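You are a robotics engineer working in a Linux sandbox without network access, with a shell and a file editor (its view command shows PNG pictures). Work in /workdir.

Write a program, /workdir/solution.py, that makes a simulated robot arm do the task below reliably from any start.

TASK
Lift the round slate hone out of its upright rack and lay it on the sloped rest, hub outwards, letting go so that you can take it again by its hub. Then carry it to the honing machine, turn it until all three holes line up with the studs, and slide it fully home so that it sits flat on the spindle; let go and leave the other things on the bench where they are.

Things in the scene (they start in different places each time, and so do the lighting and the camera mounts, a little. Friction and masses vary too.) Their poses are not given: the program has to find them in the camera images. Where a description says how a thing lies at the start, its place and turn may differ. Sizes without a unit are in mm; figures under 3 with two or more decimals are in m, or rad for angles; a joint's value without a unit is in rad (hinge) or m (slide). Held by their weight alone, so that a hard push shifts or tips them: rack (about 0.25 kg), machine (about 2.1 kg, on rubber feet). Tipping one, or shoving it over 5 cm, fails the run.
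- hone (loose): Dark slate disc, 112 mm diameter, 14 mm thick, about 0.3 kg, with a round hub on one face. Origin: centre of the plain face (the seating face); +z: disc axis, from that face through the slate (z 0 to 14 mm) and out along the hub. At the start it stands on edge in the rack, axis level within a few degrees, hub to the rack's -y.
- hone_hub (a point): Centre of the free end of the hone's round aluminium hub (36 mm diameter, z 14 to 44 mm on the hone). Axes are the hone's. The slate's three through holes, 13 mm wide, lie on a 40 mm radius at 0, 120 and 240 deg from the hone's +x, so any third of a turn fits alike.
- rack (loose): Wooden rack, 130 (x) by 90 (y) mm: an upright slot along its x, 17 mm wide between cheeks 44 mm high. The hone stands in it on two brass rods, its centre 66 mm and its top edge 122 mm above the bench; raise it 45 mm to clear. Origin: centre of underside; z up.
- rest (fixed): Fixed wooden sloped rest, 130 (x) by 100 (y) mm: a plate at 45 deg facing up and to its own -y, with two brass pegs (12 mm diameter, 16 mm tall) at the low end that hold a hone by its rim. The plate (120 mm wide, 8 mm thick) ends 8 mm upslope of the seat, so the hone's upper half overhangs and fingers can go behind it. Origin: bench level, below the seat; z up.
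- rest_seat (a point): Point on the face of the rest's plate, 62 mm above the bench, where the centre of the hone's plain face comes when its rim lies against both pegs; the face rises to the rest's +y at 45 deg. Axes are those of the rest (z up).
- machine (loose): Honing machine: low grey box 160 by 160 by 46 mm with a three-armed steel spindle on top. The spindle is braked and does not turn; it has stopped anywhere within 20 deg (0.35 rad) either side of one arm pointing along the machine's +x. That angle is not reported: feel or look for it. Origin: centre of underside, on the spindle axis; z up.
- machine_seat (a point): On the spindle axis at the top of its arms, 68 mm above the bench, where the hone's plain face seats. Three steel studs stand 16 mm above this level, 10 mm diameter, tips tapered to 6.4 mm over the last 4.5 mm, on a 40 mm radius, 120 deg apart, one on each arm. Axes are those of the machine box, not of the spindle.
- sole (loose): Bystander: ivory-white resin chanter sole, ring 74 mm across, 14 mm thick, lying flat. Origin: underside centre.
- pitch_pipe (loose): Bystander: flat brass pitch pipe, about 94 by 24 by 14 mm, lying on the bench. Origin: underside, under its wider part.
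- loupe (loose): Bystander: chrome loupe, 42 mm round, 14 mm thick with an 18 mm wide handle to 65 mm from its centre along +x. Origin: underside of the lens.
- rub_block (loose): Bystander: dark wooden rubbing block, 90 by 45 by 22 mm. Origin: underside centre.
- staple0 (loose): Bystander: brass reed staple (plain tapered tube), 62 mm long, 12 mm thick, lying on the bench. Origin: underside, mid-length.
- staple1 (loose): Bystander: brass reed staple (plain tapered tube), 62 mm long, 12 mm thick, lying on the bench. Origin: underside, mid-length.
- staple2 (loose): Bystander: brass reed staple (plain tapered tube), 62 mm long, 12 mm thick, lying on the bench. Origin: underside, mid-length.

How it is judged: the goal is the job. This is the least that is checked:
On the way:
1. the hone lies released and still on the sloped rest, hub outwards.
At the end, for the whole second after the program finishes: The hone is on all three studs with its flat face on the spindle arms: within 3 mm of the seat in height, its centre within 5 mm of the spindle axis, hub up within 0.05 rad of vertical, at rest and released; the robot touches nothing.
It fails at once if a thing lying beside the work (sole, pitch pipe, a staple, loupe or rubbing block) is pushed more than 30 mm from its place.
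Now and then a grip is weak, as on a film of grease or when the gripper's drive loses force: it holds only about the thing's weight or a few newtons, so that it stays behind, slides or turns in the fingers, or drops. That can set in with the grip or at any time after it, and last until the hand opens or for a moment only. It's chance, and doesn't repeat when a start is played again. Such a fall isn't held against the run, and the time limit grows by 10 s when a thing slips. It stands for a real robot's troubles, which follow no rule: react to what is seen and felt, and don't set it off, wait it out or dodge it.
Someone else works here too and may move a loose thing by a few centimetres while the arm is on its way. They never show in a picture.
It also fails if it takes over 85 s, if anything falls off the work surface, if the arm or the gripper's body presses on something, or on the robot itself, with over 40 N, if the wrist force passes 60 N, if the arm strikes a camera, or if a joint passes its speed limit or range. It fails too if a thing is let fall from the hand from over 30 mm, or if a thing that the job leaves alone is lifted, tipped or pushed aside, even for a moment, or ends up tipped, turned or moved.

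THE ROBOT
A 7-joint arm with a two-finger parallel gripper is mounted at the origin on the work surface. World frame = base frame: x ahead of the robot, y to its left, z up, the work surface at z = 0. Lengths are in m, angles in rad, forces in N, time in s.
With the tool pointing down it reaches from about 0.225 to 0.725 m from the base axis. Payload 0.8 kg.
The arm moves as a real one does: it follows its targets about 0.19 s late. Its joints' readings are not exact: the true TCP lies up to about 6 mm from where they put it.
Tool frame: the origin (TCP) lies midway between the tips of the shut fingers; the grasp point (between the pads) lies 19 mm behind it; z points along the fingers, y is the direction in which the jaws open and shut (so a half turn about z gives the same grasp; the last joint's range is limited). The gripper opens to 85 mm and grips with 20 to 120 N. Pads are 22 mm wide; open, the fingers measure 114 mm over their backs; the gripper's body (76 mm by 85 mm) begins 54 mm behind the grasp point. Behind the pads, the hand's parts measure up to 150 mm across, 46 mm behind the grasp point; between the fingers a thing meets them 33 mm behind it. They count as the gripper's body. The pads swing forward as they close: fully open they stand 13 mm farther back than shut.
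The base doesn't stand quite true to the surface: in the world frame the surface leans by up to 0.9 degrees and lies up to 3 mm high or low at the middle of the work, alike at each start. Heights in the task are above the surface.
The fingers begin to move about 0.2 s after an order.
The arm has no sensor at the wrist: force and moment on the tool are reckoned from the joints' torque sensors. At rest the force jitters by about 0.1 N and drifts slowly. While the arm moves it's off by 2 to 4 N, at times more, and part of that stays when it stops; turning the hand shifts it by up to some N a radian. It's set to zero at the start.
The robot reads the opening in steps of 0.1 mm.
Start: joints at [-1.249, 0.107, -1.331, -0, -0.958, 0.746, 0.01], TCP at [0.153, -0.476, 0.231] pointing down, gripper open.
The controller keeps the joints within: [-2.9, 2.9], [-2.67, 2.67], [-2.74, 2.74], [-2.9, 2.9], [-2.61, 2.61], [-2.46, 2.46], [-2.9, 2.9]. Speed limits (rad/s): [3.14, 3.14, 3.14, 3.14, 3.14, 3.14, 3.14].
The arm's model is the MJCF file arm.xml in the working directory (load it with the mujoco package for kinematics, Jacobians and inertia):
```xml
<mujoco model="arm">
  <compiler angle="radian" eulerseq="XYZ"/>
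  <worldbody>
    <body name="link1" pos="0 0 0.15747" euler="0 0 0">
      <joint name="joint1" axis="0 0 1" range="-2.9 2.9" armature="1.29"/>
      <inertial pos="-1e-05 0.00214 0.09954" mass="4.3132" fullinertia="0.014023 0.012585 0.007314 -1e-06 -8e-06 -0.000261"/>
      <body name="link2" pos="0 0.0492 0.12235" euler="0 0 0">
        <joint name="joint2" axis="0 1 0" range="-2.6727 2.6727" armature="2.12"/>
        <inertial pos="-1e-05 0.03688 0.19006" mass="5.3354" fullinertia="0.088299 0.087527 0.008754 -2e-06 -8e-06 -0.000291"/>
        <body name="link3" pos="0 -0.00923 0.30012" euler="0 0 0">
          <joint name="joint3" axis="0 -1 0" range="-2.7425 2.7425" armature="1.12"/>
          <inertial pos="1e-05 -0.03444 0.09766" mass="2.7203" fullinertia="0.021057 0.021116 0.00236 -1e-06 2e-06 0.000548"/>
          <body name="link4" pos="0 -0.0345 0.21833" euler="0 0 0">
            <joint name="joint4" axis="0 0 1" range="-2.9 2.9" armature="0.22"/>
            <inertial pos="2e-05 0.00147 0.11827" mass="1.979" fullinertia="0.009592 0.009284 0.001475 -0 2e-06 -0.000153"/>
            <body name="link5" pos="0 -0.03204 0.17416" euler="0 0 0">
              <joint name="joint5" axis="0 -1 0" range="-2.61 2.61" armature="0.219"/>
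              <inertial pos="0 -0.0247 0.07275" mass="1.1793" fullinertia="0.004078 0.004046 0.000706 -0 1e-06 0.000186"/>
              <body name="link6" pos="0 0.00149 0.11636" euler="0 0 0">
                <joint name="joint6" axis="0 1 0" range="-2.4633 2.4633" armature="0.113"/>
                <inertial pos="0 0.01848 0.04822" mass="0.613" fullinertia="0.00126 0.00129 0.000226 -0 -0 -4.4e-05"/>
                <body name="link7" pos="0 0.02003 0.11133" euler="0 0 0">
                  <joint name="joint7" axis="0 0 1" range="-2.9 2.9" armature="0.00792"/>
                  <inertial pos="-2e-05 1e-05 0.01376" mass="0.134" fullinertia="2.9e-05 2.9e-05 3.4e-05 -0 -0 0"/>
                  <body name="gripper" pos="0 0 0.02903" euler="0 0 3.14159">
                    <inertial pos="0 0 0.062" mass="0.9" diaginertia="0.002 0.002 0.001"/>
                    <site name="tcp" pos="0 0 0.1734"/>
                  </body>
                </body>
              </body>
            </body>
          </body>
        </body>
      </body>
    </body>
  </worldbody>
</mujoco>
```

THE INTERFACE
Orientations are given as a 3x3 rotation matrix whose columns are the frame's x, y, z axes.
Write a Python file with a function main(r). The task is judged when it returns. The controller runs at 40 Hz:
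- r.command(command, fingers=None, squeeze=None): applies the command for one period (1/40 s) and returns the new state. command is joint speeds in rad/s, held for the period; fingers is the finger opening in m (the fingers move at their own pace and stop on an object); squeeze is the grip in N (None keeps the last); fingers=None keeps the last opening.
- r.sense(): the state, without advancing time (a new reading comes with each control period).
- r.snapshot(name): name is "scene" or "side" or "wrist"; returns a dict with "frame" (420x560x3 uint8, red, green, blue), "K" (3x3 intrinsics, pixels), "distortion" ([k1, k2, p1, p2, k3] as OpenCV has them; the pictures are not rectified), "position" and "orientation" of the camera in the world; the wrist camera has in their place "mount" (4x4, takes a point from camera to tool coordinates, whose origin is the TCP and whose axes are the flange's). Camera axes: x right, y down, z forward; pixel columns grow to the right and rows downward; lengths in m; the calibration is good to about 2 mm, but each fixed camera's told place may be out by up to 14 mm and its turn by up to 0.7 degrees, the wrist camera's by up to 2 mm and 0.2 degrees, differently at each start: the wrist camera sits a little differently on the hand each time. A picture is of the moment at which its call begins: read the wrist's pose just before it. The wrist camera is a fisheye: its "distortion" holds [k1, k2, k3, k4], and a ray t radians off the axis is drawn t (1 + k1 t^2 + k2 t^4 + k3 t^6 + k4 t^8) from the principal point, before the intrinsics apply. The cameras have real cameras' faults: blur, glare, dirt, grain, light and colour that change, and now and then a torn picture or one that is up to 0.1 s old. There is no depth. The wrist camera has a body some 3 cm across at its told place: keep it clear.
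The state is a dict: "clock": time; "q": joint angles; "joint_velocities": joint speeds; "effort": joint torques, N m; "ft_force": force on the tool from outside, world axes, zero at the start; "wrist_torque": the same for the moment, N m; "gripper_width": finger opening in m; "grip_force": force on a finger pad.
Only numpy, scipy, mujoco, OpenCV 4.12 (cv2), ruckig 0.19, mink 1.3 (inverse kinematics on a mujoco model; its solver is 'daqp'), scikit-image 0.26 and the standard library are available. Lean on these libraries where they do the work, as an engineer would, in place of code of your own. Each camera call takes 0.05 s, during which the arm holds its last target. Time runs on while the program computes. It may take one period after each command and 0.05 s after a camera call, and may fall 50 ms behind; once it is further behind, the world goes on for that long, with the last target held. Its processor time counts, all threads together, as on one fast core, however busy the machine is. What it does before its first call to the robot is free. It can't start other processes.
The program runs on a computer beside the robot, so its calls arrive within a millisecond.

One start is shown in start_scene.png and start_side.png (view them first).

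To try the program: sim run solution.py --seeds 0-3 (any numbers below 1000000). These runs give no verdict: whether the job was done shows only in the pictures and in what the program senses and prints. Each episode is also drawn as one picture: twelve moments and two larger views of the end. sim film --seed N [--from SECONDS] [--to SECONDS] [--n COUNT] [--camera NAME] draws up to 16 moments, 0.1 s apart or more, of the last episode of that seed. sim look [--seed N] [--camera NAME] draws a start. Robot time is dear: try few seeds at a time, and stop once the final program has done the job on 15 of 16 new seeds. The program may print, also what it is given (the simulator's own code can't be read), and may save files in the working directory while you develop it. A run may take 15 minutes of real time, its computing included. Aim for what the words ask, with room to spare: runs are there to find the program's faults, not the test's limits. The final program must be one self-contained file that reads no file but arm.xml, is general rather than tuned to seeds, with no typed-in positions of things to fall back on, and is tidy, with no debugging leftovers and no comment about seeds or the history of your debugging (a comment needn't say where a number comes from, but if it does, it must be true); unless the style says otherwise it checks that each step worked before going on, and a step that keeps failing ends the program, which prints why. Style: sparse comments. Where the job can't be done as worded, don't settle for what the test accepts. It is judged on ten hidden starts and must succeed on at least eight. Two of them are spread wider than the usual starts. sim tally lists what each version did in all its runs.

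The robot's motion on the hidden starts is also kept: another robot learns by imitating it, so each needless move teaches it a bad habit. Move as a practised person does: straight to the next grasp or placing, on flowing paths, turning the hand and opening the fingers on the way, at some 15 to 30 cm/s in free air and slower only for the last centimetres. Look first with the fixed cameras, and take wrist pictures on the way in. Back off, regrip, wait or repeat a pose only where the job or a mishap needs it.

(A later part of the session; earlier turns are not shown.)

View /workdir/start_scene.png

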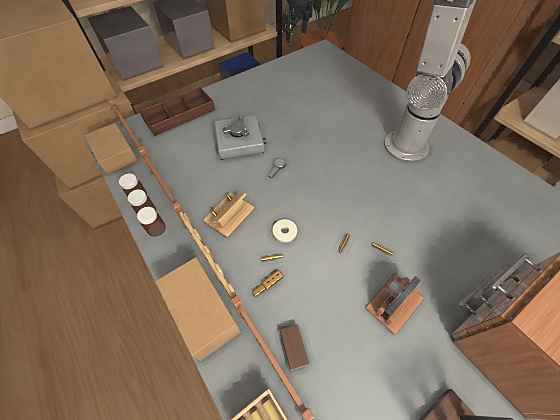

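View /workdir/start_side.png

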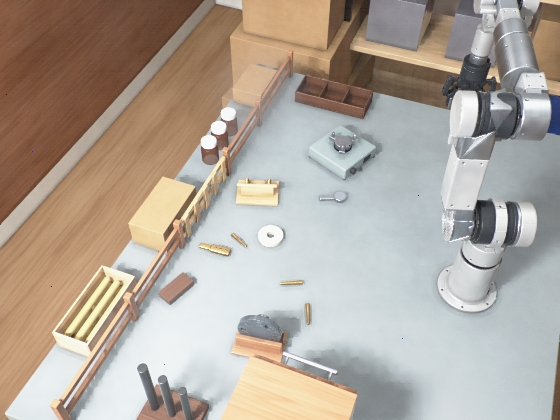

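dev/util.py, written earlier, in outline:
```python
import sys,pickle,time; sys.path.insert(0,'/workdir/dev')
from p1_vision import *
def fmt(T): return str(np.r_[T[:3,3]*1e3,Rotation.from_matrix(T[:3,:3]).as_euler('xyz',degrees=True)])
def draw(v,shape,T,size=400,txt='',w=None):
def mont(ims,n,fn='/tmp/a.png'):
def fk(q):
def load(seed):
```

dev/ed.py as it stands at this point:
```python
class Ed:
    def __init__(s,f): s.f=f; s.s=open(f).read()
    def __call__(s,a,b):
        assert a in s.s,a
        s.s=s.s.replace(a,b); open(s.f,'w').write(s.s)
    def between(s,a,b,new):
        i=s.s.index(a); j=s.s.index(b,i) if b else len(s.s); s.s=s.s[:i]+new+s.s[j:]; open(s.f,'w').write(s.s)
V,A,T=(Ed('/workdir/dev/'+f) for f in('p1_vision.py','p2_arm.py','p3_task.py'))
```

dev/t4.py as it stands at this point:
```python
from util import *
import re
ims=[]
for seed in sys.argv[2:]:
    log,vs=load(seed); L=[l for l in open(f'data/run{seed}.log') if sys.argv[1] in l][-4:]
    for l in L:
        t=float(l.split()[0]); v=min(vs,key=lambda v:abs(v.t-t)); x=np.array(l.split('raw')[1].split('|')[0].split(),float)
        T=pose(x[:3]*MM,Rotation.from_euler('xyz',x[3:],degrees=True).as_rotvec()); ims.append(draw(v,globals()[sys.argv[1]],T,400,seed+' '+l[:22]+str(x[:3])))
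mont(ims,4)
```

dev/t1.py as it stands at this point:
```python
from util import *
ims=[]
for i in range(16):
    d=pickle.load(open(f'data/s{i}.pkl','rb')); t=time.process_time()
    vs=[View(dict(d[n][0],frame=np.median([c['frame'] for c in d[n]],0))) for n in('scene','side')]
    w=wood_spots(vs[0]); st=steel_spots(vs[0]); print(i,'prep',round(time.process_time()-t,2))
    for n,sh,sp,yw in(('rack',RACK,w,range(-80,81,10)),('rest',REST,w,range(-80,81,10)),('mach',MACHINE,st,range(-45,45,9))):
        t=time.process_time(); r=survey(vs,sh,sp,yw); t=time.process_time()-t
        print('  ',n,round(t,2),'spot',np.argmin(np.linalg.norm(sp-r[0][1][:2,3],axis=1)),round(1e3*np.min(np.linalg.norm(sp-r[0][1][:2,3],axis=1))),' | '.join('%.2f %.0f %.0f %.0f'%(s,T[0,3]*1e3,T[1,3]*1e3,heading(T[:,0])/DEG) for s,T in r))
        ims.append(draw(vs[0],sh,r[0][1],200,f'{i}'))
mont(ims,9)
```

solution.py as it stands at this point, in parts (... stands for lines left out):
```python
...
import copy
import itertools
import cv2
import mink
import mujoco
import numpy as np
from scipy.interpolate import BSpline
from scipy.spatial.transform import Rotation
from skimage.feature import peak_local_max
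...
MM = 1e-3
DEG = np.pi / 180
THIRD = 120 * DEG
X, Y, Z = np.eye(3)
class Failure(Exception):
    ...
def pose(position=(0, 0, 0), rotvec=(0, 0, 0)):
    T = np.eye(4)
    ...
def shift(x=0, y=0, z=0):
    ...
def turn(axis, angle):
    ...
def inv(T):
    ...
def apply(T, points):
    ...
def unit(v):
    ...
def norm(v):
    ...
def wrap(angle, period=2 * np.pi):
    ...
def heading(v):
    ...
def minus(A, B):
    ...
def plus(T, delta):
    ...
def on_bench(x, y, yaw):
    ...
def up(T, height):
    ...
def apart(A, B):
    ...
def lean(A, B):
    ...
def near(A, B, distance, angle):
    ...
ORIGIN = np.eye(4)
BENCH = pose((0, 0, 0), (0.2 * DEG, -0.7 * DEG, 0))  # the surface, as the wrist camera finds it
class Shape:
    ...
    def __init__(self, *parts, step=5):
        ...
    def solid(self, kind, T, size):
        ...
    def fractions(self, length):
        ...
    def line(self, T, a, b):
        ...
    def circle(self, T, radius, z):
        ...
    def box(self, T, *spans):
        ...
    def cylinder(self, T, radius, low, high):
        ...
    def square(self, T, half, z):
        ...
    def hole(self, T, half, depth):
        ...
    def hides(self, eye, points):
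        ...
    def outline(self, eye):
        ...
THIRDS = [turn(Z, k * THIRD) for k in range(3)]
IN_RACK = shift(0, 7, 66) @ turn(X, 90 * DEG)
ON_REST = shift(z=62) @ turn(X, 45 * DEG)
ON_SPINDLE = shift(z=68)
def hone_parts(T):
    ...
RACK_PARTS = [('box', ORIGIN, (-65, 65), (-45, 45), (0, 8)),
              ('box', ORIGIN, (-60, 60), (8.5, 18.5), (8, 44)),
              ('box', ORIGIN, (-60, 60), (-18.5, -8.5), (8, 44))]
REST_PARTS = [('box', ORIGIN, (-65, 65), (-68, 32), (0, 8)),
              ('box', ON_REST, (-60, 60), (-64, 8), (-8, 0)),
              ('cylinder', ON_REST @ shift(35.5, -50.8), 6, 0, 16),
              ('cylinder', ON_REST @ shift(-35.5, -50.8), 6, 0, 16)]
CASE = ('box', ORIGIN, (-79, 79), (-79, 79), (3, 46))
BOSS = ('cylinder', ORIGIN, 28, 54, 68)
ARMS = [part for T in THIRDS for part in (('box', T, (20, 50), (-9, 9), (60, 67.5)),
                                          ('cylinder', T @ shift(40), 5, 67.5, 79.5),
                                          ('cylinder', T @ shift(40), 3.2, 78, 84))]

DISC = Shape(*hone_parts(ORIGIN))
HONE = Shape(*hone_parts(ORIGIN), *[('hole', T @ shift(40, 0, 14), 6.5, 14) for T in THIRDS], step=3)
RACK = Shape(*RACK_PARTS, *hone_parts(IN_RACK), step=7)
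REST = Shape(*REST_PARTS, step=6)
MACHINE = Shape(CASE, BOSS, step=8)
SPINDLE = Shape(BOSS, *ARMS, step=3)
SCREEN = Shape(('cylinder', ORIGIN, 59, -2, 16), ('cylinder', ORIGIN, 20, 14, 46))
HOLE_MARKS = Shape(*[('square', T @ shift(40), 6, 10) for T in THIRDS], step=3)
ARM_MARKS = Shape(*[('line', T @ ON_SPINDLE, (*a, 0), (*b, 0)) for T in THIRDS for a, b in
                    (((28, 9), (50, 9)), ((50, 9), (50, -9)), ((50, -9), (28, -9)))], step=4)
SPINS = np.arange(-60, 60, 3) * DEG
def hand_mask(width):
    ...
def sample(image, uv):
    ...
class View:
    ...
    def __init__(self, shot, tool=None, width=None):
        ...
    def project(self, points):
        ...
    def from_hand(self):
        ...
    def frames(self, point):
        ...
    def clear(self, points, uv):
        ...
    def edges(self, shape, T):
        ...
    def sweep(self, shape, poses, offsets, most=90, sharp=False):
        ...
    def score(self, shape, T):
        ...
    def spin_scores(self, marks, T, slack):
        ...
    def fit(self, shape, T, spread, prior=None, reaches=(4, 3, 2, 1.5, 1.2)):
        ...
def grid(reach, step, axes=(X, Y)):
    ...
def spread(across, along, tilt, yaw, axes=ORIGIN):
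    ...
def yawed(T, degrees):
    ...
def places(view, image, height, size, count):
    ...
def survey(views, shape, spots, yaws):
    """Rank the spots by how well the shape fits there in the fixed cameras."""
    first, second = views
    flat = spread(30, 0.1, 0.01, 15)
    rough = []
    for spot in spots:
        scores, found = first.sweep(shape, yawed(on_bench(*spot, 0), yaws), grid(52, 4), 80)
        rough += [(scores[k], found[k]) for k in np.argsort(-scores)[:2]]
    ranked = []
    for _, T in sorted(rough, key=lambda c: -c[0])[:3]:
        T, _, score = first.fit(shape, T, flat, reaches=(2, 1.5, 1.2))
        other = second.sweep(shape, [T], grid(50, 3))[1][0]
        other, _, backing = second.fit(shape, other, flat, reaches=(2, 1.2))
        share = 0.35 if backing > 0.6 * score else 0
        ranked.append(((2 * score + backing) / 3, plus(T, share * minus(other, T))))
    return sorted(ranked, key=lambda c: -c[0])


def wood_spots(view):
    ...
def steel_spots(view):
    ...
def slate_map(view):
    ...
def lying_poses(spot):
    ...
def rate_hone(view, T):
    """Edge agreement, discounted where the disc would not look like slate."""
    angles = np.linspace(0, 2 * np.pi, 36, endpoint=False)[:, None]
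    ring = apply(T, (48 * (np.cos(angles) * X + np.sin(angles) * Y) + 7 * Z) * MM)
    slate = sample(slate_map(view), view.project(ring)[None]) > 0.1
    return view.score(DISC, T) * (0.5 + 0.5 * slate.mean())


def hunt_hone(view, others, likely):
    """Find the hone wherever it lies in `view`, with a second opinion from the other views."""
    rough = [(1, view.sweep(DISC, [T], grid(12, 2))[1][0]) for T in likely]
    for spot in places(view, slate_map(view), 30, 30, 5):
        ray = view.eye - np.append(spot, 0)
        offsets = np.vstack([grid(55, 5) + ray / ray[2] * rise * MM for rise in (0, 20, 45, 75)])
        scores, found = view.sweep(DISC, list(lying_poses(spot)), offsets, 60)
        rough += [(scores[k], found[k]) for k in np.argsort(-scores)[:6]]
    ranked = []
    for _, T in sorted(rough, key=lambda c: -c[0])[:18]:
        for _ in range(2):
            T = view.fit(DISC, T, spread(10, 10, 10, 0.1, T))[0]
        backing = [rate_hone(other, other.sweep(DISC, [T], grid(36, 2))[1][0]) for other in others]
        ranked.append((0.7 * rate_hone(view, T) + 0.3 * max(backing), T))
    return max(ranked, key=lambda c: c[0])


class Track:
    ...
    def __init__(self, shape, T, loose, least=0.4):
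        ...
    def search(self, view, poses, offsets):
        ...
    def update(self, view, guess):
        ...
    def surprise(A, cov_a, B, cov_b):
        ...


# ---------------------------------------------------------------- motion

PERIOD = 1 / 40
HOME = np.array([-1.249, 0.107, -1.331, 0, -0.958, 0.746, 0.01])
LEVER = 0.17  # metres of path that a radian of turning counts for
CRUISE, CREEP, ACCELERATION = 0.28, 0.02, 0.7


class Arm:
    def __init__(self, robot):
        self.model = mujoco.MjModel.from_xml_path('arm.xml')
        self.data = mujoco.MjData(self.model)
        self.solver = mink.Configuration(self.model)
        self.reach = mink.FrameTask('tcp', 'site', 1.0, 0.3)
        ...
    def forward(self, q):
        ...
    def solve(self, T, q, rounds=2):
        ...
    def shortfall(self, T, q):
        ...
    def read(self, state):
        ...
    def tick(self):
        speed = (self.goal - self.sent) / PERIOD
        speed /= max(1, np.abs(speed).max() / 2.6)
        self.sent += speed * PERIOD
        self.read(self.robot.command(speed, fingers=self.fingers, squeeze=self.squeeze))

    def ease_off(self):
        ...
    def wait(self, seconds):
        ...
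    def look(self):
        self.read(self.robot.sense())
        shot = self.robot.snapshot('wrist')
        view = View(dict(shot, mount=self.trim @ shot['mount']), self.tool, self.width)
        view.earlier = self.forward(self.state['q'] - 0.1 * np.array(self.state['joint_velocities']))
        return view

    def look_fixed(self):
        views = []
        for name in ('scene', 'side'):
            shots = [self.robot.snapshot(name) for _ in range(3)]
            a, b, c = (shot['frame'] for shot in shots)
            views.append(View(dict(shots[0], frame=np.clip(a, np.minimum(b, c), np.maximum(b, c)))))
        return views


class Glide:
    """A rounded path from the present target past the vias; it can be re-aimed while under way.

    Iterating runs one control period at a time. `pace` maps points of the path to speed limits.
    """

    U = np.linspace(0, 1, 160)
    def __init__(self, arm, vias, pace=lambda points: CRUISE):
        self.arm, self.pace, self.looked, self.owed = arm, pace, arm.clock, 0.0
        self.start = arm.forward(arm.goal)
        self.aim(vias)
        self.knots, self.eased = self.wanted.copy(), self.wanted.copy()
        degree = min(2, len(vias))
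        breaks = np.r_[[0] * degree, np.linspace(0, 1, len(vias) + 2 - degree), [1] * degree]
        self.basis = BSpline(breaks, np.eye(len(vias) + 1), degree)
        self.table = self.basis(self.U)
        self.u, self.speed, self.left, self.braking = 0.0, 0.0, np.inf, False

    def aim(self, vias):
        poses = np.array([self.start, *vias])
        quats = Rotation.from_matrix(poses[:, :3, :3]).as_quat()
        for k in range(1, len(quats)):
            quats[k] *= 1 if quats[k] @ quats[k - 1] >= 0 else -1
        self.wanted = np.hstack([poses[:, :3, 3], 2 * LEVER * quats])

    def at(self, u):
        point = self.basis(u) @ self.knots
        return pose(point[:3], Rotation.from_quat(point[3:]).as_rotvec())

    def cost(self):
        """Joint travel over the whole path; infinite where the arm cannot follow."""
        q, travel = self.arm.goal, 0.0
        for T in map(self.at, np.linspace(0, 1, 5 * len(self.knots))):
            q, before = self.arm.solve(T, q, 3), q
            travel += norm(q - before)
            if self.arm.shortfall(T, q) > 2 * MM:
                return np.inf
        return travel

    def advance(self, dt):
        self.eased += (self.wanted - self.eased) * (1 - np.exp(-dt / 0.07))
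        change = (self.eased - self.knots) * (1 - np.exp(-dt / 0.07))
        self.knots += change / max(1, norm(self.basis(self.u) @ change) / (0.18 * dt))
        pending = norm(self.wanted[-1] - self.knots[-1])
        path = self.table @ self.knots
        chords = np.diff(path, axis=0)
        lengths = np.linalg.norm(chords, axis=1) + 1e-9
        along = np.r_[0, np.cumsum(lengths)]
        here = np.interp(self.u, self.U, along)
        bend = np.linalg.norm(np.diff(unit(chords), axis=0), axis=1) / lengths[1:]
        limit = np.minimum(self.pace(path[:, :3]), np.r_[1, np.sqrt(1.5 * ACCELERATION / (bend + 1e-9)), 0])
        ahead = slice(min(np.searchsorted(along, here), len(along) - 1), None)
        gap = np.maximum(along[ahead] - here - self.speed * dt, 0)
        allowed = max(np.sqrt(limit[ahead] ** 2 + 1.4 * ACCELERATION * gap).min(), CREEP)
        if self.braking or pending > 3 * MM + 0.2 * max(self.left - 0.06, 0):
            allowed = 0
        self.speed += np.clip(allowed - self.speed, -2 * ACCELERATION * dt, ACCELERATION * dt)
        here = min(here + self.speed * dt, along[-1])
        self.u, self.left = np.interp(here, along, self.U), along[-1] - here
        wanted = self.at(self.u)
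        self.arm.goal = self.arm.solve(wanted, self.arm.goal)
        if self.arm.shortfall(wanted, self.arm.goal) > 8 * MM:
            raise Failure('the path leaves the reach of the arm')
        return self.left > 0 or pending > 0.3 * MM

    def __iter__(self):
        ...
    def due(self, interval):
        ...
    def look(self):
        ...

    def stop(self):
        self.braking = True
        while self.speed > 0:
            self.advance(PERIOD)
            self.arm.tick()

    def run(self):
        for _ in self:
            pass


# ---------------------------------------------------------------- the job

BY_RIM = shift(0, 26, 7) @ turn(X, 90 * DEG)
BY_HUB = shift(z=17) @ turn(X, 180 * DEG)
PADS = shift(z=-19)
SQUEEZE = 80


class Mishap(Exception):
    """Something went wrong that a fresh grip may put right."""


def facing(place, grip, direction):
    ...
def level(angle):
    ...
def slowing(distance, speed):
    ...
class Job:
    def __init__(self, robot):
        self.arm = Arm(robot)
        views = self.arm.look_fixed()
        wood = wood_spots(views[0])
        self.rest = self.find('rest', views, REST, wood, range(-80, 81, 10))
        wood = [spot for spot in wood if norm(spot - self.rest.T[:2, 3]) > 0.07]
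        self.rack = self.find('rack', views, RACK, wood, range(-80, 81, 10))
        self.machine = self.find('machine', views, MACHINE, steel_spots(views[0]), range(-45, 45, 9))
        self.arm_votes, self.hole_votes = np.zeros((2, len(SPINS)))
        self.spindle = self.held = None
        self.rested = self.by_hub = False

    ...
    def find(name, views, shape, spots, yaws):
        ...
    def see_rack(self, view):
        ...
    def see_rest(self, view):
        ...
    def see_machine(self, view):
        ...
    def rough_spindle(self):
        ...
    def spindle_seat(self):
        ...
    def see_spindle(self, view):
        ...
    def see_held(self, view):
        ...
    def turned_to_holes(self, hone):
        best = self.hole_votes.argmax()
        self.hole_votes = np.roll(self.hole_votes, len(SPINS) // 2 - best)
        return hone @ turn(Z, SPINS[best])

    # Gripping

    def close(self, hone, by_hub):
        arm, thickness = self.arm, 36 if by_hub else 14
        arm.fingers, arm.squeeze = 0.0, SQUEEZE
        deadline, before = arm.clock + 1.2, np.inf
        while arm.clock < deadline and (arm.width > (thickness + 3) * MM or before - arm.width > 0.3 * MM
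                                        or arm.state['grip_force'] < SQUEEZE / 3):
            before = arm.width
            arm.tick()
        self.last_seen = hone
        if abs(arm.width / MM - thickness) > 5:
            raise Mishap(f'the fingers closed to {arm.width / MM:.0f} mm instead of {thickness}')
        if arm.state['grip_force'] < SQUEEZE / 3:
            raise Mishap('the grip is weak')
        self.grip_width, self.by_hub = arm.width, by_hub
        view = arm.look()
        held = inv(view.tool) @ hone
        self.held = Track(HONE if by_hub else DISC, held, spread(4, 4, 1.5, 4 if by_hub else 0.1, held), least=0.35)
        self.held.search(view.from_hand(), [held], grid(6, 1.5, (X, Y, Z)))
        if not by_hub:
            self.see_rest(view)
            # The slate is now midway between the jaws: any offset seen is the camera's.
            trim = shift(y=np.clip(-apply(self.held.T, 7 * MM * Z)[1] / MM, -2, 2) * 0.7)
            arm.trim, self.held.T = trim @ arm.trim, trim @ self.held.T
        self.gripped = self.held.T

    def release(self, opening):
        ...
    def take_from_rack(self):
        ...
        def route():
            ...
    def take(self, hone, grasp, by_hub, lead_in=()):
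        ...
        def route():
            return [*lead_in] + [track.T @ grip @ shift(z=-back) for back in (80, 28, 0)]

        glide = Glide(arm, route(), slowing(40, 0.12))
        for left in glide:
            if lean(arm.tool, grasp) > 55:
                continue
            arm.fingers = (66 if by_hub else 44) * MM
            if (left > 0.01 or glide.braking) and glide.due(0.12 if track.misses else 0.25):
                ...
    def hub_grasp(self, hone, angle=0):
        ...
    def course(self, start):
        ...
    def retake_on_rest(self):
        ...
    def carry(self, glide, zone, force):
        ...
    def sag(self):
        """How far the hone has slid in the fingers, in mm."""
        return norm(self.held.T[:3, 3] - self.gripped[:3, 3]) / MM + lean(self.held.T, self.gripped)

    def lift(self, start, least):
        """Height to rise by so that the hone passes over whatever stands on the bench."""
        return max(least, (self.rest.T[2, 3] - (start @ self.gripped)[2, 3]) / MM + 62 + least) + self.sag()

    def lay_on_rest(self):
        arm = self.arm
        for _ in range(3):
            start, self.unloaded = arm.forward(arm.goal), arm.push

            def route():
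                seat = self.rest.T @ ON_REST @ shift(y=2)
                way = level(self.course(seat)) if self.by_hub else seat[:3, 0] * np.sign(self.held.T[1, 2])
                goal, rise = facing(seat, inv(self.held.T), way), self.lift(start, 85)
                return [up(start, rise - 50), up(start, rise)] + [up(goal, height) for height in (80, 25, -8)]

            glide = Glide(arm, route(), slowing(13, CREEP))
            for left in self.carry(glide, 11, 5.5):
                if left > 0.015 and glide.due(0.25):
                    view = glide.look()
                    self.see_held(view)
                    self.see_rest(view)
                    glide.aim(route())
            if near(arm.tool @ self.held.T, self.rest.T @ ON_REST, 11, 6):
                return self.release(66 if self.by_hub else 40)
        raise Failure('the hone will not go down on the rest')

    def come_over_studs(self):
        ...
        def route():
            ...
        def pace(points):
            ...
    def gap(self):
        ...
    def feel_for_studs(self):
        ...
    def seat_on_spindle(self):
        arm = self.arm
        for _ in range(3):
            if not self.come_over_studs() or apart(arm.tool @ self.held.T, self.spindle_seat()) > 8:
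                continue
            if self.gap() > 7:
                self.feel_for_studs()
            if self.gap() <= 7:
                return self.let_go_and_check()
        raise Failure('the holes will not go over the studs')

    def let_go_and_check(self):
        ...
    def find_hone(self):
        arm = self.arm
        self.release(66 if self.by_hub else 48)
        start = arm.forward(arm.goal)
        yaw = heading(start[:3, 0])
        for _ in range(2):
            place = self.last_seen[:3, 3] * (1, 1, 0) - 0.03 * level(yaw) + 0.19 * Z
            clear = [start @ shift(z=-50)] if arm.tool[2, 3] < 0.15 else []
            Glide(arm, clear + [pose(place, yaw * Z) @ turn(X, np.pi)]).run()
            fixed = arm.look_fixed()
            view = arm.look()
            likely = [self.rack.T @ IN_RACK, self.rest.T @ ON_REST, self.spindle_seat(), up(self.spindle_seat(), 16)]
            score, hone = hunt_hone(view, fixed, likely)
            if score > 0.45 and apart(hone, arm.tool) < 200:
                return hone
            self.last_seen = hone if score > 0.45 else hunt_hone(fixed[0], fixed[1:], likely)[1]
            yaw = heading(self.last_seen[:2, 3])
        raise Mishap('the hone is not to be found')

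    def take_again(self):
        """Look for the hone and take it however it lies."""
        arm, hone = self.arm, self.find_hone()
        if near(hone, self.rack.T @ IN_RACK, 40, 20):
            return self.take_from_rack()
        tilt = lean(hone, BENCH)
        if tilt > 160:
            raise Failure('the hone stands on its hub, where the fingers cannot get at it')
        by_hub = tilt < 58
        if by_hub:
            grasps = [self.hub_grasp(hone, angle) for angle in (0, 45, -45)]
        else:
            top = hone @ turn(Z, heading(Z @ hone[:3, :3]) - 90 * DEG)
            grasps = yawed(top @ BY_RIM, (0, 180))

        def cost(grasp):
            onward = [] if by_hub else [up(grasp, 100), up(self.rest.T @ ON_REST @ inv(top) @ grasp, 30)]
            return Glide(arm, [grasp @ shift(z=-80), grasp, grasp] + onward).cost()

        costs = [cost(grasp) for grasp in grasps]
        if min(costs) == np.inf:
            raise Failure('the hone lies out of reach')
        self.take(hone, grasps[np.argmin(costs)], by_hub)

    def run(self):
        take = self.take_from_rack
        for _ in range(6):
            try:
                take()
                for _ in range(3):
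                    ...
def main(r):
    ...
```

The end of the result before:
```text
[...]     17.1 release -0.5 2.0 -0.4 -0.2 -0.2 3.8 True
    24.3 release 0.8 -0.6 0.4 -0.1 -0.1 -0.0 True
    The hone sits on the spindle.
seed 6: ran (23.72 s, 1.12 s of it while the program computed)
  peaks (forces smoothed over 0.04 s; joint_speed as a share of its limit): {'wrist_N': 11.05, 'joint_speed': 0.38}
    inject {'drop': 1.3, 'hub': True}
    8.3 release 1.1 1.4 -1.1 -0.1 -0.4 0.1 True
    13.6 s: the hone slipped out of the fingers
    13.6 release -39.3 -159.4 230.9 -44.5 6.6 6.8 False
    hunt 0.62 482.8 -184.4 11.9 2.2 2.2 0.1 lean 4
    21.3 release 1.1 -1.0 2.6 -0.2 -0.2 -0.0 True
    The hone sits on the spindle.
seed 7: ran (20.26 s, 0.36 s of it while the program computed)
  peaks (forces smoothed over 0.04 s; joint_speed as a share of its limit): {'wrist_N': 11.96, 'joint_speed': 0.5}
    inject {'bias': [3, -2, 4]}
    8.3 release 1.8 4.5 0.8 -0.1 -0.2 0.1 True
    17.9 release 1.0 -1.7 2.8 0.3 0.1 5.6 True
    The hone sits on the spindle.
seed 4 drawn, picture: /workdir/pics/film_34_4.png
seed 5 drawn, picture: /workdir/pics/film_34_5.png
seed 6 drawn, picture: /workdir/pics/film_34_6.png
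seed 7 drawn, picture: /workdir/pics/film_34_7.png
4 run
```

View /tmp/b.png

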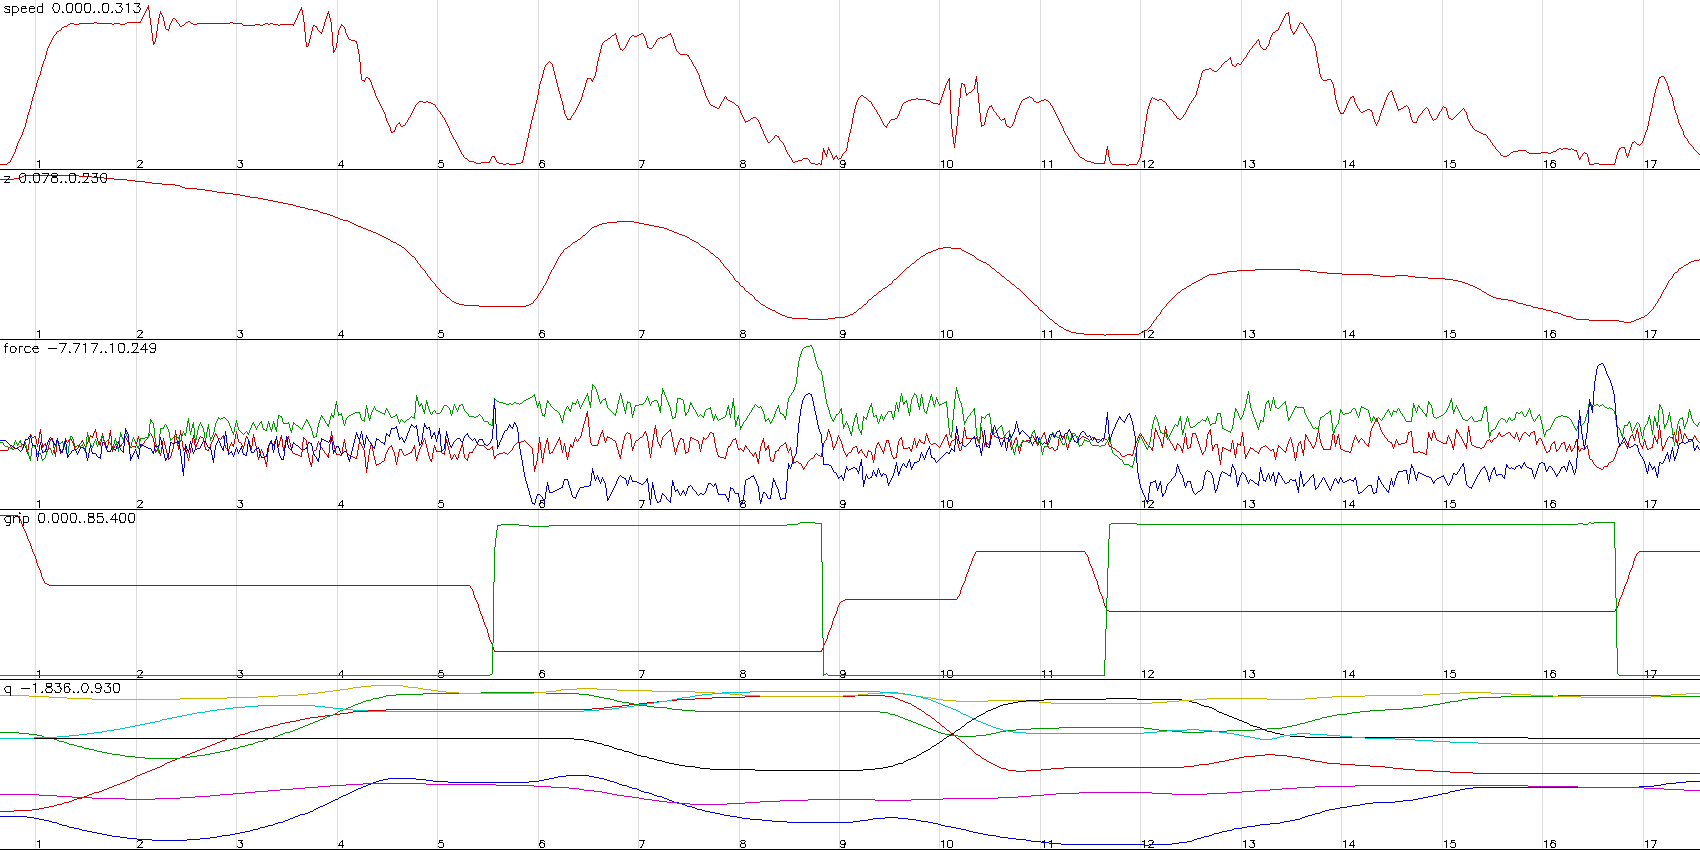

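```bash
cd /workdir; export OMP_NUM_THREADS=1 OPENBLAS_NUM_THREADS=1; sim tally | tail -2; cat > dev/t5.py <<'E'
from util import *
E=Shape(*RACK_PARTS,step=4); ims=[]
def P(l,k='est'):
    x=np.array(l.split(k)[1].split('|')[0].split(),float); return pose(x[:3]*MM,Rotation.from_euler('xyz',x[3:],degrees=True).as_rotvec())
for seed in sys.argv[1:]:
    log,vs=load(seed); L=open(f'data/run{seed}.log').read().splitlines()
    r=[l for l in L if 'RACK' in l][-1]; d=[l for l in L if 'DISC' in l][0]; R=P(r); out=[]
    i=np.argmin([abs(v.t-float(r.split()[0])) for v in vs])
    for v in vs[i:i+2]:
        H=v.fit(DISC,R@IN_RACK,spread(4,4,2,.1,R@IN_RACK))[0]; v.screens=[(SCREEN,H)]
        T=v.fit(E,R,spread(5,2,.1,3))[0]; a=inv(R)@T; out.append('rack %s %.1f hone-in-rack %s'%(a[:2,3]*1e3,heading(a[:,0])/DEG,fmt(inv(T@IN_RACK)@H)))
    v=vs[i+1]; print(seed,*out,'held y',P(d,'raw')[1,3]*1e3)
    ims.append(cv2.resize(vs[0].raw[225:325,221:361,::-1],None,fx=3,fy=3,interpolation=cv2.INTER_CUBIC))
mont(ims,4)
E
python3 dev/t5.py 0 1 2 3 4 5 6 7 8 9 10 11
```

View /workdir/pics/film_34_5.png

View /tmp/a.png

```text
version 7, dev/trial.py: 4 runs, on seeds 4-7; peak wrist force 12 N, highest fall 73 mm, largest shift of a thing to be left alone 11 mm
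The program as it stands hasn't run.
0 rack [0.5 0.6] -1.2 hone-in-rack [-0.8  2.9 -0.3  1.4  2.4 -0. ] rack [ 0.6 -0.3] -0.3 hone-in-rack [ 0.7  3.6 -2.  -0.   0.3 -0. ] held y -8.2
1 rack [0.3 0.6] -0.9 hone-in-rack [-0.9 -1.8  0.9  0.2  0.  -0. ] rack [ 0.1 -0.1] 0.2 hone-in-rack [-0.5  1.7 -2.7 -0.5 -1.3  0. ] held y -9.2
2 rack [0.3 0.1] -0.1 hone-in-rack [-1.5 -0.7  0.8  0.7  0.2 -0. ] rack [-0.1  0.4] 0.0 hone-in-rack [ 0.3  3.7 -2.1  1.  -0.1 -0. ] held y -8.7
3 rack [4.  0.7] 1.3 hone-in-rack [-4.6 -1.8  0.4  1.7 -2.6  0. ] rack [-0.3 -1.7] 1.5 hone-in-rack [ 0.6  3.8 -3.4  0.7 -3.1  0. ] held y -10.1
4 rack [-0.5 -0.2] 1.3 hone-in-rack [-0.2  2.   0.7 -0.7  0.6 -0. ] rack [-1.1  0.1] 0.6 hone-in-rack [ 1.8  4.  -2.4  0.2 -0.7  0. ] held y -8.9
5 rack [0.1 1. ] -0.6 hone-in-rack [-0.2  2.8  1.3  0.7  0.7  0. ] rack [-0.3 -0.3] -0.3 hone-in-rack [ 0.7 -2.1 -1.3 -0.3 -0.3 -0. ] held y -7.9
6 rack [ 0.4 -0.3] 0.9 hone-in-rack [-0.3 -2.1  0.   1.1 -1.1  0. ] rack [-0.1  0.7] -0.2 hone-in-rack [ 1.1  1.4 -1.2  1.8 -0.1 -0. ] held y -8.4
7 rack [1.2 0.5] 0.2 hone-in-rack [-4.   4.5  0.2  1.9  2.2  0.1] rack [1.7 0.4] 0.3 hone-in-rack [-3.3  5.2 -2.6  0.3 -0.4  0. ] held y -9.3
8 rack [-0.2  0.2] 0.4 hone-in-rack [ 0.2  4.9 -0.8  1.8  0.7  0. ] rack [-1.   0.4] 0.0 hone-in-rack [ 1.7  3.  -2.6  0.1 -0.9 -0. ] held y -9.1
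9 rack [0.1 0.2] -0.4 hone-in-rack [-0.8  0.3  0.9  0.8  0.1 -0. ] rack [-0.2  0.5] -0.7 hone-in-rack [ 0.9  3.9 -1.4  1.2  0.  -0. ] held y -8.7
10 rack [-0.1  0.1] 0.2 hone-in-rack [-0.7  2.5 -0.5  1.   1.3  0. ] rack [0.3 1.3] -0.9 hone-in-rack [ 0.6  3.7 -2.1  0.3 -0.2 -0. ] held y -9.6
11 rack [0.1 0.5] -0.3 hone-in-rack [-0.1  5.7  0.2  2.1  1.2  0. ] rack [-0.1  0.2] -0.1 hone-in-rack [ 0.5  4.  -1.2  0.6  0.9  0. ] held y -8.6
```

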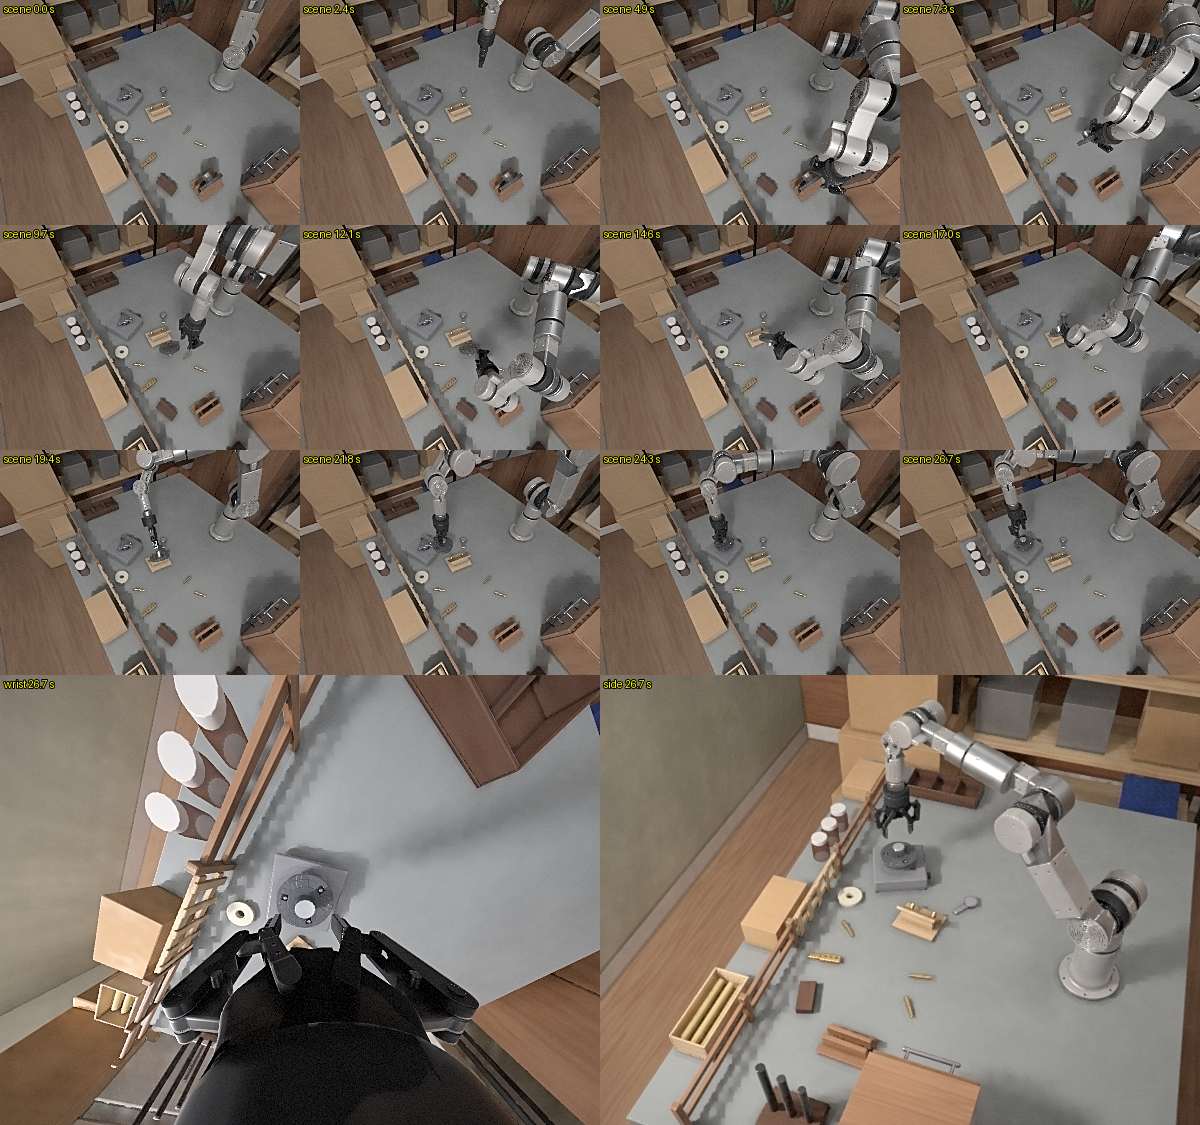

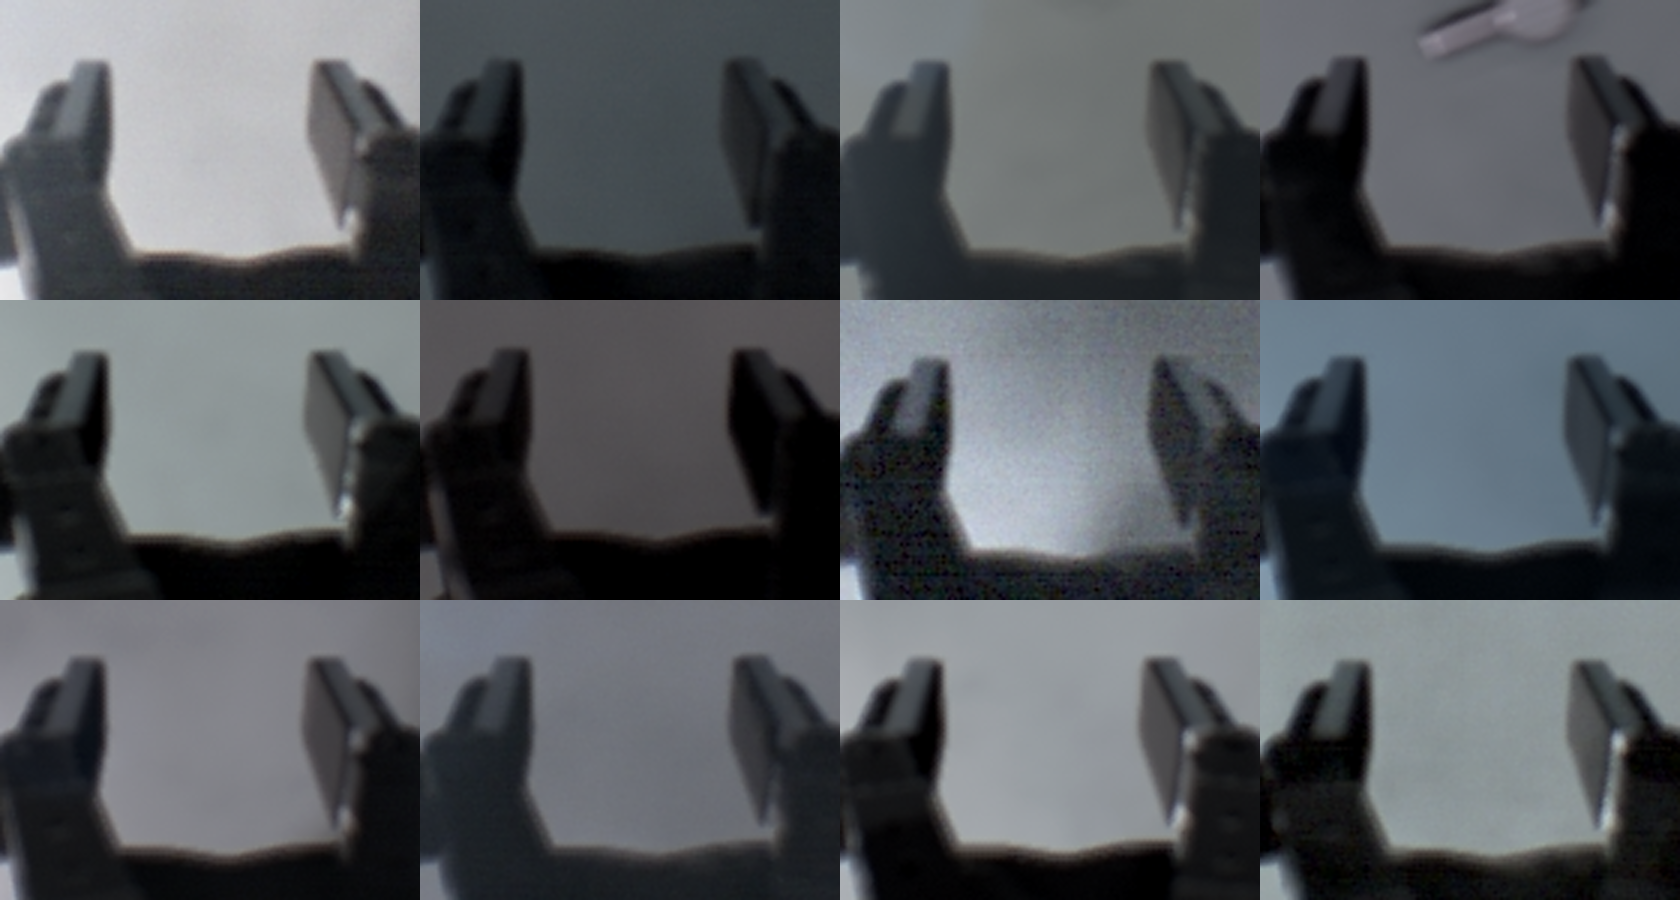

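```bash
cd /workdir; export OMP_NUM_THREADS=1 OPENBLAS_NUM_THREADS=1
PYTHONPATH=dev python3 - <<'E'
from ed import *
A("    def look_fixed(self):",'''    def trim_camera(self):
        """The open fingertips lie evenly about the TCP: any sideways offset seen is the camera's."""
        view, half = self.look().from_hand(), self.width / 2 / MM
        view.masked[:] = False
        tips = Shape(*[('line', ORIGIN, (-9, y, -13), (9, y, -13)) for y in (half, -half)], step=1)
        T, _, score = view.fit(tips, view.sweep(tips, [ORIGIN], grid(4, 0.5, (Y,)))[1][0], spread(3, 5, 0.01, 0.01))
        if score > 0.5:
            self.trim = shift(y=-T[1, 3] / MM)

    def look_fixed(self):''')
A("class Glide:",'''def coordinates(T):
    """Place, lean and yaw of the tool; the yaw wraps where the last joint ends, facing the base."""
    lean_axis = np.cross(-Z, T[:3, 2])
    tilt = unit(lean_axis) * np.arctan2(norm(lean_axis), -T[2, 2])
    outward = heading((T @ shift(z=-250))[:2, 3])
    yaw = outward + wrap(heading((pose(rotvec=-tilt) @ T)[:2, 0]) - outward)
    return np.r_[T[:3, 3], LEVER * tilt[:2], LEVER * yaw]


class Glide:''')
A.between("        poses = np.array([self.start","    def cost",'''        self.wanted = np.array([coordinates(T) for T in (self.start, *vias)])

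    def at(self, u):
        place, (tilt_x, tilt_y, yaw) = (self.basis(u) @ self.knots).reshape(2, 3) / [[1], [LEVER]]
        return pose(place, (tilt_x, tilt_y, 0)) @ turn(Z, yaw) @ turn(X, np.pi)

''')
A("0.28, 0.02, 0.7\n","0.28, 0.02, 0.7\nJOINT_SPEED = 1.3\n")
A("np.abs(speed).max() / 2.6","np.abs(speed).max() / (2 * JOINT_SPEED)")
A("allowed = max(np.sqrt(limit[ahead] ** 2 + 1.4 * ACCELERATION * gap).min(), CREEP)","allowed = max(min(*np.sqrt(limit[ahead] ** 2 + 1.4 * ACCELERATION * gap), self.ceiling), CREEP)")
A("        self.arm.goal = self.arm.solve(wanted, self.arm.goal)\n","""        before, self.arm.goal = self.arm.goal, self.arm.solve(wanted, self.arm.goal)
        self.ceiling = max(self.speed, CREEP) * JOINT_SPEED * dt / (np.abs(self.arm.goal - before).max() + 1e-9)
""")
A("self.u, self.speed, self.left, self.braking = 0.0, 0.0, np.inf, False","self.u, self.speed, self.ceiling, self.left, self.braking = 0.0, 0.0, CRUISE, np.inf, False")
T("        views = self.arm.look_fixed()\n        wood","        views = self.arm.look_fixed()\n        self.arm.trim_camera()\n        wood")
T.between("    def close(self","        self.grip_width, self.by_hub",'''    def clamp(self, thickness):
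        """Close the fingers on something this thick; False if they get no purchase."""
        arm = self.arm
        arm.fingers, arm.squeeze = 0.0, SQUEEZE
        deadline, still = arm.clock + 1.2, 0
        while arm.clock < deadline and still < (1 if arm.state['grip_force'] > SQUEEZE / 3 else 5):
            before = arm.width
            arm.tick()
            still += arm.width < (thickness + 3) * MM and before - arm.width < 0.3 * MM
        if abs(arm.width / MM - thickness) > 5:
            raise Mishap(f'the fingers closed to {arm.width / MM:.0f} mm instead of {thickness}')
        return arm.state['grip_force'] > SQUEEZE / 3

    def close(self, hone, by_hub):
        arm, thickness, self.last_seen = self.arm, 36 if by_hub else 14, hone
        if not self.clamp(thickness):
            self.release(thickness + 12)
            if not self.clamp(thickness):
                raise Mishap('the grip stays weak')
''')
T.between("            # The slate is now midway","        self.gripped =","")
T("""            if (left > 0.01 or glide.braking) and glide.due(0.12 if track.misses else 0.25):""","""            in_sight = lean(arm.tool, grasp) < 35 and (left > 0.01 or glide.braking)
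            if in_sight and glide.due(0.12 if track.misses else 0.2):""")
T("""            fixed = arm.look_fixed()
            view = arm.look()
            likely = [self.rack.T @ IN_RACK, self.rest.T @ ON_REST, self.spindle_seat(), up(self.spindle_seat(), 16)]
            score, hone = hunt_hone(view, fixed, likely)
""","""            fixed, view = arm.look_fixed(), arm.look()
            likely = [self.rack.T @ IN_RACK, self.rest.T @ ON_REST, self.spindle_seat(), up(self.spindle_seat(), 16)]
            likely = [view.sweep(DISC, [T], grid(12, 2))[1][0] for T in likely]
            score, hone = best_hone(view, fixed, likely)
            if score < 0.6:
                score, hone = best_hone(view, fixed, [hone] + hone_guesses(view))
""")
T("hunt_hone(fixed[0], fixed[1:], likely)[1]","best_hone(fixed[0], fixed[1:], hone_guesses(fixed[0]))[1]")
V.between("def hunt_hone","    for spot in places(view, slate",'''def hone_guesses(view):
    rough = []
''')
V("""    ranked = []
    for _, T in sorted(rough, key=lambda c: -c[0])[:18]:
""",'''    return [T for _, T in sorted(rough, key=lambda c: -c[0])[:14]]


def best_hone(view, others, guesses):
    """Fit each guess in `view` and pick the best, with a second opinion from the other views."""
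    ranked = []
    for T in guesses:
''')
V("    return max(ranked, key=lambda c: c[0])","    if not ranked:\n        raise Failure('the hone is nowhere to be seen')\n    return max(ranked, key=lambda c: c[0])")
T.between("        if by_hub:\n            grasps","    def run(self)",'''        if by_hub:
            options = [(angle, self.hub_grasp(hone, angle)) for angle in (0, 45, -45, 90, -90, 135)]
        else:
            top = hone @ turn(Z, heading(Z @ hone[:3, :3]) - 90 * DEG)
            options = [(angle, grasp) for angle in (0, 20, -20, 40, -40)
                       for grasp in yawed(top @ turn(Z, angle * DEG) @ BY_RIM, (0, 180))]
        for _, grasp in sorted(options, key=lambda c: (self.fouling(c[1], by_hub), abs(c[0]))):
            onward = [] if by_hub else [up(grasp, 100), self.over_rest(inv(hone) @ grasp, by_hub)]
            if Glide(arm, [grasp @ shift(z=-80), grasp, grasp] + onward).feasible():
                return self.take(hone, grasp, by_hub, [] if by_hub else [up(grasp @ shift(z=-80), 50)])
        raise Failure('the hone lies out of reach')

    def fouling(self, grasp, by_hub):
        """How many points of the open hand would be in the bench or in what stands on it."""
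        points = apply(grasp, HAND + np.sign(HAND) * Y * (11 * MM if by_hub else 0))
        count = np.sum(apply(inv(BENCH), points)[:, 2] < 3 * MM)
        for shape, track in ((EMPTY_RACK, self.rack), (REST, self.rest), (MACHINE, self.machine)):
            count += shape.hides(5 * Z, apply(inv(up(track.T, 4)), points)).sum()
        return count

''')
T("SQUEEZE = 80\n","""HAND = MM * np.array([(sx * x, sy * y, z) for sx in (-1, 1) for sy in (-1, 1) for x, y, z in
                      ((11, 30, -3), (12, 40, -35), (20, 62, -62), (38, 45, -80))] + [(85, 0, -130)])
SQUEEZE = 80
""")
V("REST = Shape(","EMPTY_RACK = Shape(*RACK_PARTS)\nREST = Shape(")
T("""                seat = self.rest.T @ ON_REST @ shift(y=2)
                way = level(self.course(seat)) if self.by_hub else seat[:3, 0] * np.sign(self.held.T[1, 2])
                goal, rise = facing(seat, inv(self.held.T), way), self.lift(start, 85)
""","""                goal, rise = self.over_rest(inv(self.held.T), self.by_hub), self.lift(start, 85)
""")
T("    def lay_on_rest(self):","""    def over_rest(self, grip, by_hub):
        seat = self.rest.T @ ON_REST @ shift(y=2)
        return facing(seat, grip, level(self.course(seat)) if by_hub else seat[:3, 0] * np.sign(grip[2, 1]))

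    def lay_on_rest(self):""")
A.between("    def cost(self)","    def advance",'''    def feasible(self):
        q = self.arm.goal
        for T in map(self.at, np.linspace(0, 1, 6 * len(self.knots))):
            q = self.arm.solve(T, q, 3)
            if self.arm.shortfall(T, q) > 2 * MM:
                return False
        return True

''')
T("self.gap() > 7","self.gap() > 8");T("self.gap() <= 7","self.gap() <= 8")
E
sed -i 's/hunt_hone/best_hone/g' dev/inj.py; cat dev/p1_vision.py dev/p2_arm.py dev/p3_task.py > solution.py
cat > dev/t6.py <<'E'
import sys,pickle; sys.path.insert(0,'/workdir')
from solution import *
import solution as S
for i in range(12):
    d=pickle.load(open(f'data/s{i}.pkl','rb')); o=[]
    for k in range(3):
        class R:
            sense=lambda s:d['s']
            snapshot=lambda s,n:d[n][k]
        a=Arm(R()); a.trim_camera(); o.append(round(float(a.trim[1,3])*1e3,1))
    print(i,o,end='; ')
print()
# kinematics only, wide layouts
class Ideal:
    def __init__(s): s.q=HOME.copy(); s.t=0; s.Q=[]
    def sense(s): return dict(clock=s.t,q=s.q.copy(),gripper_width=.03,ft_force=np.zeros(3))
    def command(s,c,**k): s.q+=c/40; s.t+=.025; s.Q.append(s.q.copy()); return s.sense()
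Glide.due=lambda s,i:False
def close(s,hone,by_hub):
    s.by_hub=by_hub; s.grip_width=.03; s.held=Track(DISC,inv(s.arm.tool)@hone,np.eye(6)); s.gripped=s.held.T
Job.close=close; Job.release=lambda s,o:None
class J(Job):
    spindle=property(lambda s:s.machine,lambda s,v:None)
rng=np.random.default_rng(0); U=rng.uniform; mx=[]
for n in range(70):
    r=Ideal(); j=J.__new__(J); j.arm=Arm(r); P=[(U(.35,.68),U(.2,.45),U(-.8,.8)),(U(.35,.69),U(-.15,.18),U(-.8,.8)),(U(.36,.68),U(-.46,-.2),U(-1,1))]
    j.rack,j.rest,j.machine=[Track(DISC,on_bench(*p),np.eye(6)) for p in P]; j.machine.sightings=1; j.rested=j.by_hub=False; j.arm_votes=np.zeros(40)
    if max(norm(p[:2]) for p in P)>.75: continue
    st=0
    try:
        for st,f in enumerate((j.take_from_rack,j.lay_on_rest,j.retake_on_rest,j.come_over_studs)): f()
    except Failure as e: print('FAIL',st,np.round(P,2).tolist(),e,r.q.round(2))
    Q=np.array(r.Q); mx.append(np.r_[np.abs(Q).max(0),Q[:,2].max(),np.abs(np.diff(Q,axis=0)).max()*40,r.t])
print(len(mx),np.max(mx,0).round(2))
E
python3 dev/t6.py
```

```text
0 [0.3, 0.3, 0.3]; 1 [2.2, 2.2, 2.2]; 2 [0.5, 0.5, 0.5]; 3 [0.9, 0.9, 0.9]; 4 [0.9, 0.9, 0.9]; 5 [0.3, 0.3, 0.3]; 6 [0.1, 0.1, 0.1]; 7 [1.4, 1.5, 1.5]; 8 [1.5, 1.5, 1.5]; 9 [-0.0, -0.0, -0.0]; 10 [2.3, 2.3, 2.3]; 11 [0.3, 0.3, 0.3]; 
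FAIL 2 [[0.62, 0.32, -0.43], [0.62, 0.15, -0.37], [0.53, -0.34, 0.86]] the path leaves the reach of the arm [ 0.5   1.59  0.12 -0.6   0.    2.22  0.65]
FAIL 2 [[0.57, 0.27, 0.32], [0.67, -0.11, 0.58], [0.38, -0.36, -0.14]] the path leaves the reach of the arm [-0.02  1.42  0.06 -0.37 -0.04  2.15  0.65]
FAIL 1 [[0.64, 0.32, 0.66], [0.61, 0.15, -0.6], [0.38, -0.44, 0.74]] the path leaves the reach of the arm [ 0.45  1.34 -0.07 -0.36  0.    2.22  0.61]
FAIL 2 [[0.38, 0.34, -0.48], [0.62, 0.01, 0.78], [0.42, -0.21, 0.6]] the path leaves the reach of the arm [-0.01  1.45  0.1  -0.   -0.02  2.29  1.29]
FAIL 2 [[0.51, 0.4, 0.16], [0.57, 0.15, -0.7], [0.63, -0.36, -0.35]] the path leaves the reach of the arm [ 0.44  1.58  0.12 -0.42  0.01  2.36  0.95]
FAIL 2 [[0.67, 0.33, 0.41], [0.66, 0.01, 0.58], [0.58, -0.38, 0.54]] the path leaves the reach of the arm [-0.03  1.35 -0.02  0.04 -0.02  2.17  0.9 ]
FAIL 2 [[0.35, 0.32, -0.51], [0.68, 0.15, 0.74], [0.55, -0.33, 0.67]] the path leaves the reach of the arm [ 0.34  1.45  0.13 -0.31 -0.01  2.15  0.57]
59 [ 1.25  2.44  2.68  1.06  1.82  2.36  2.72  1.82  2.6  17.05]
```

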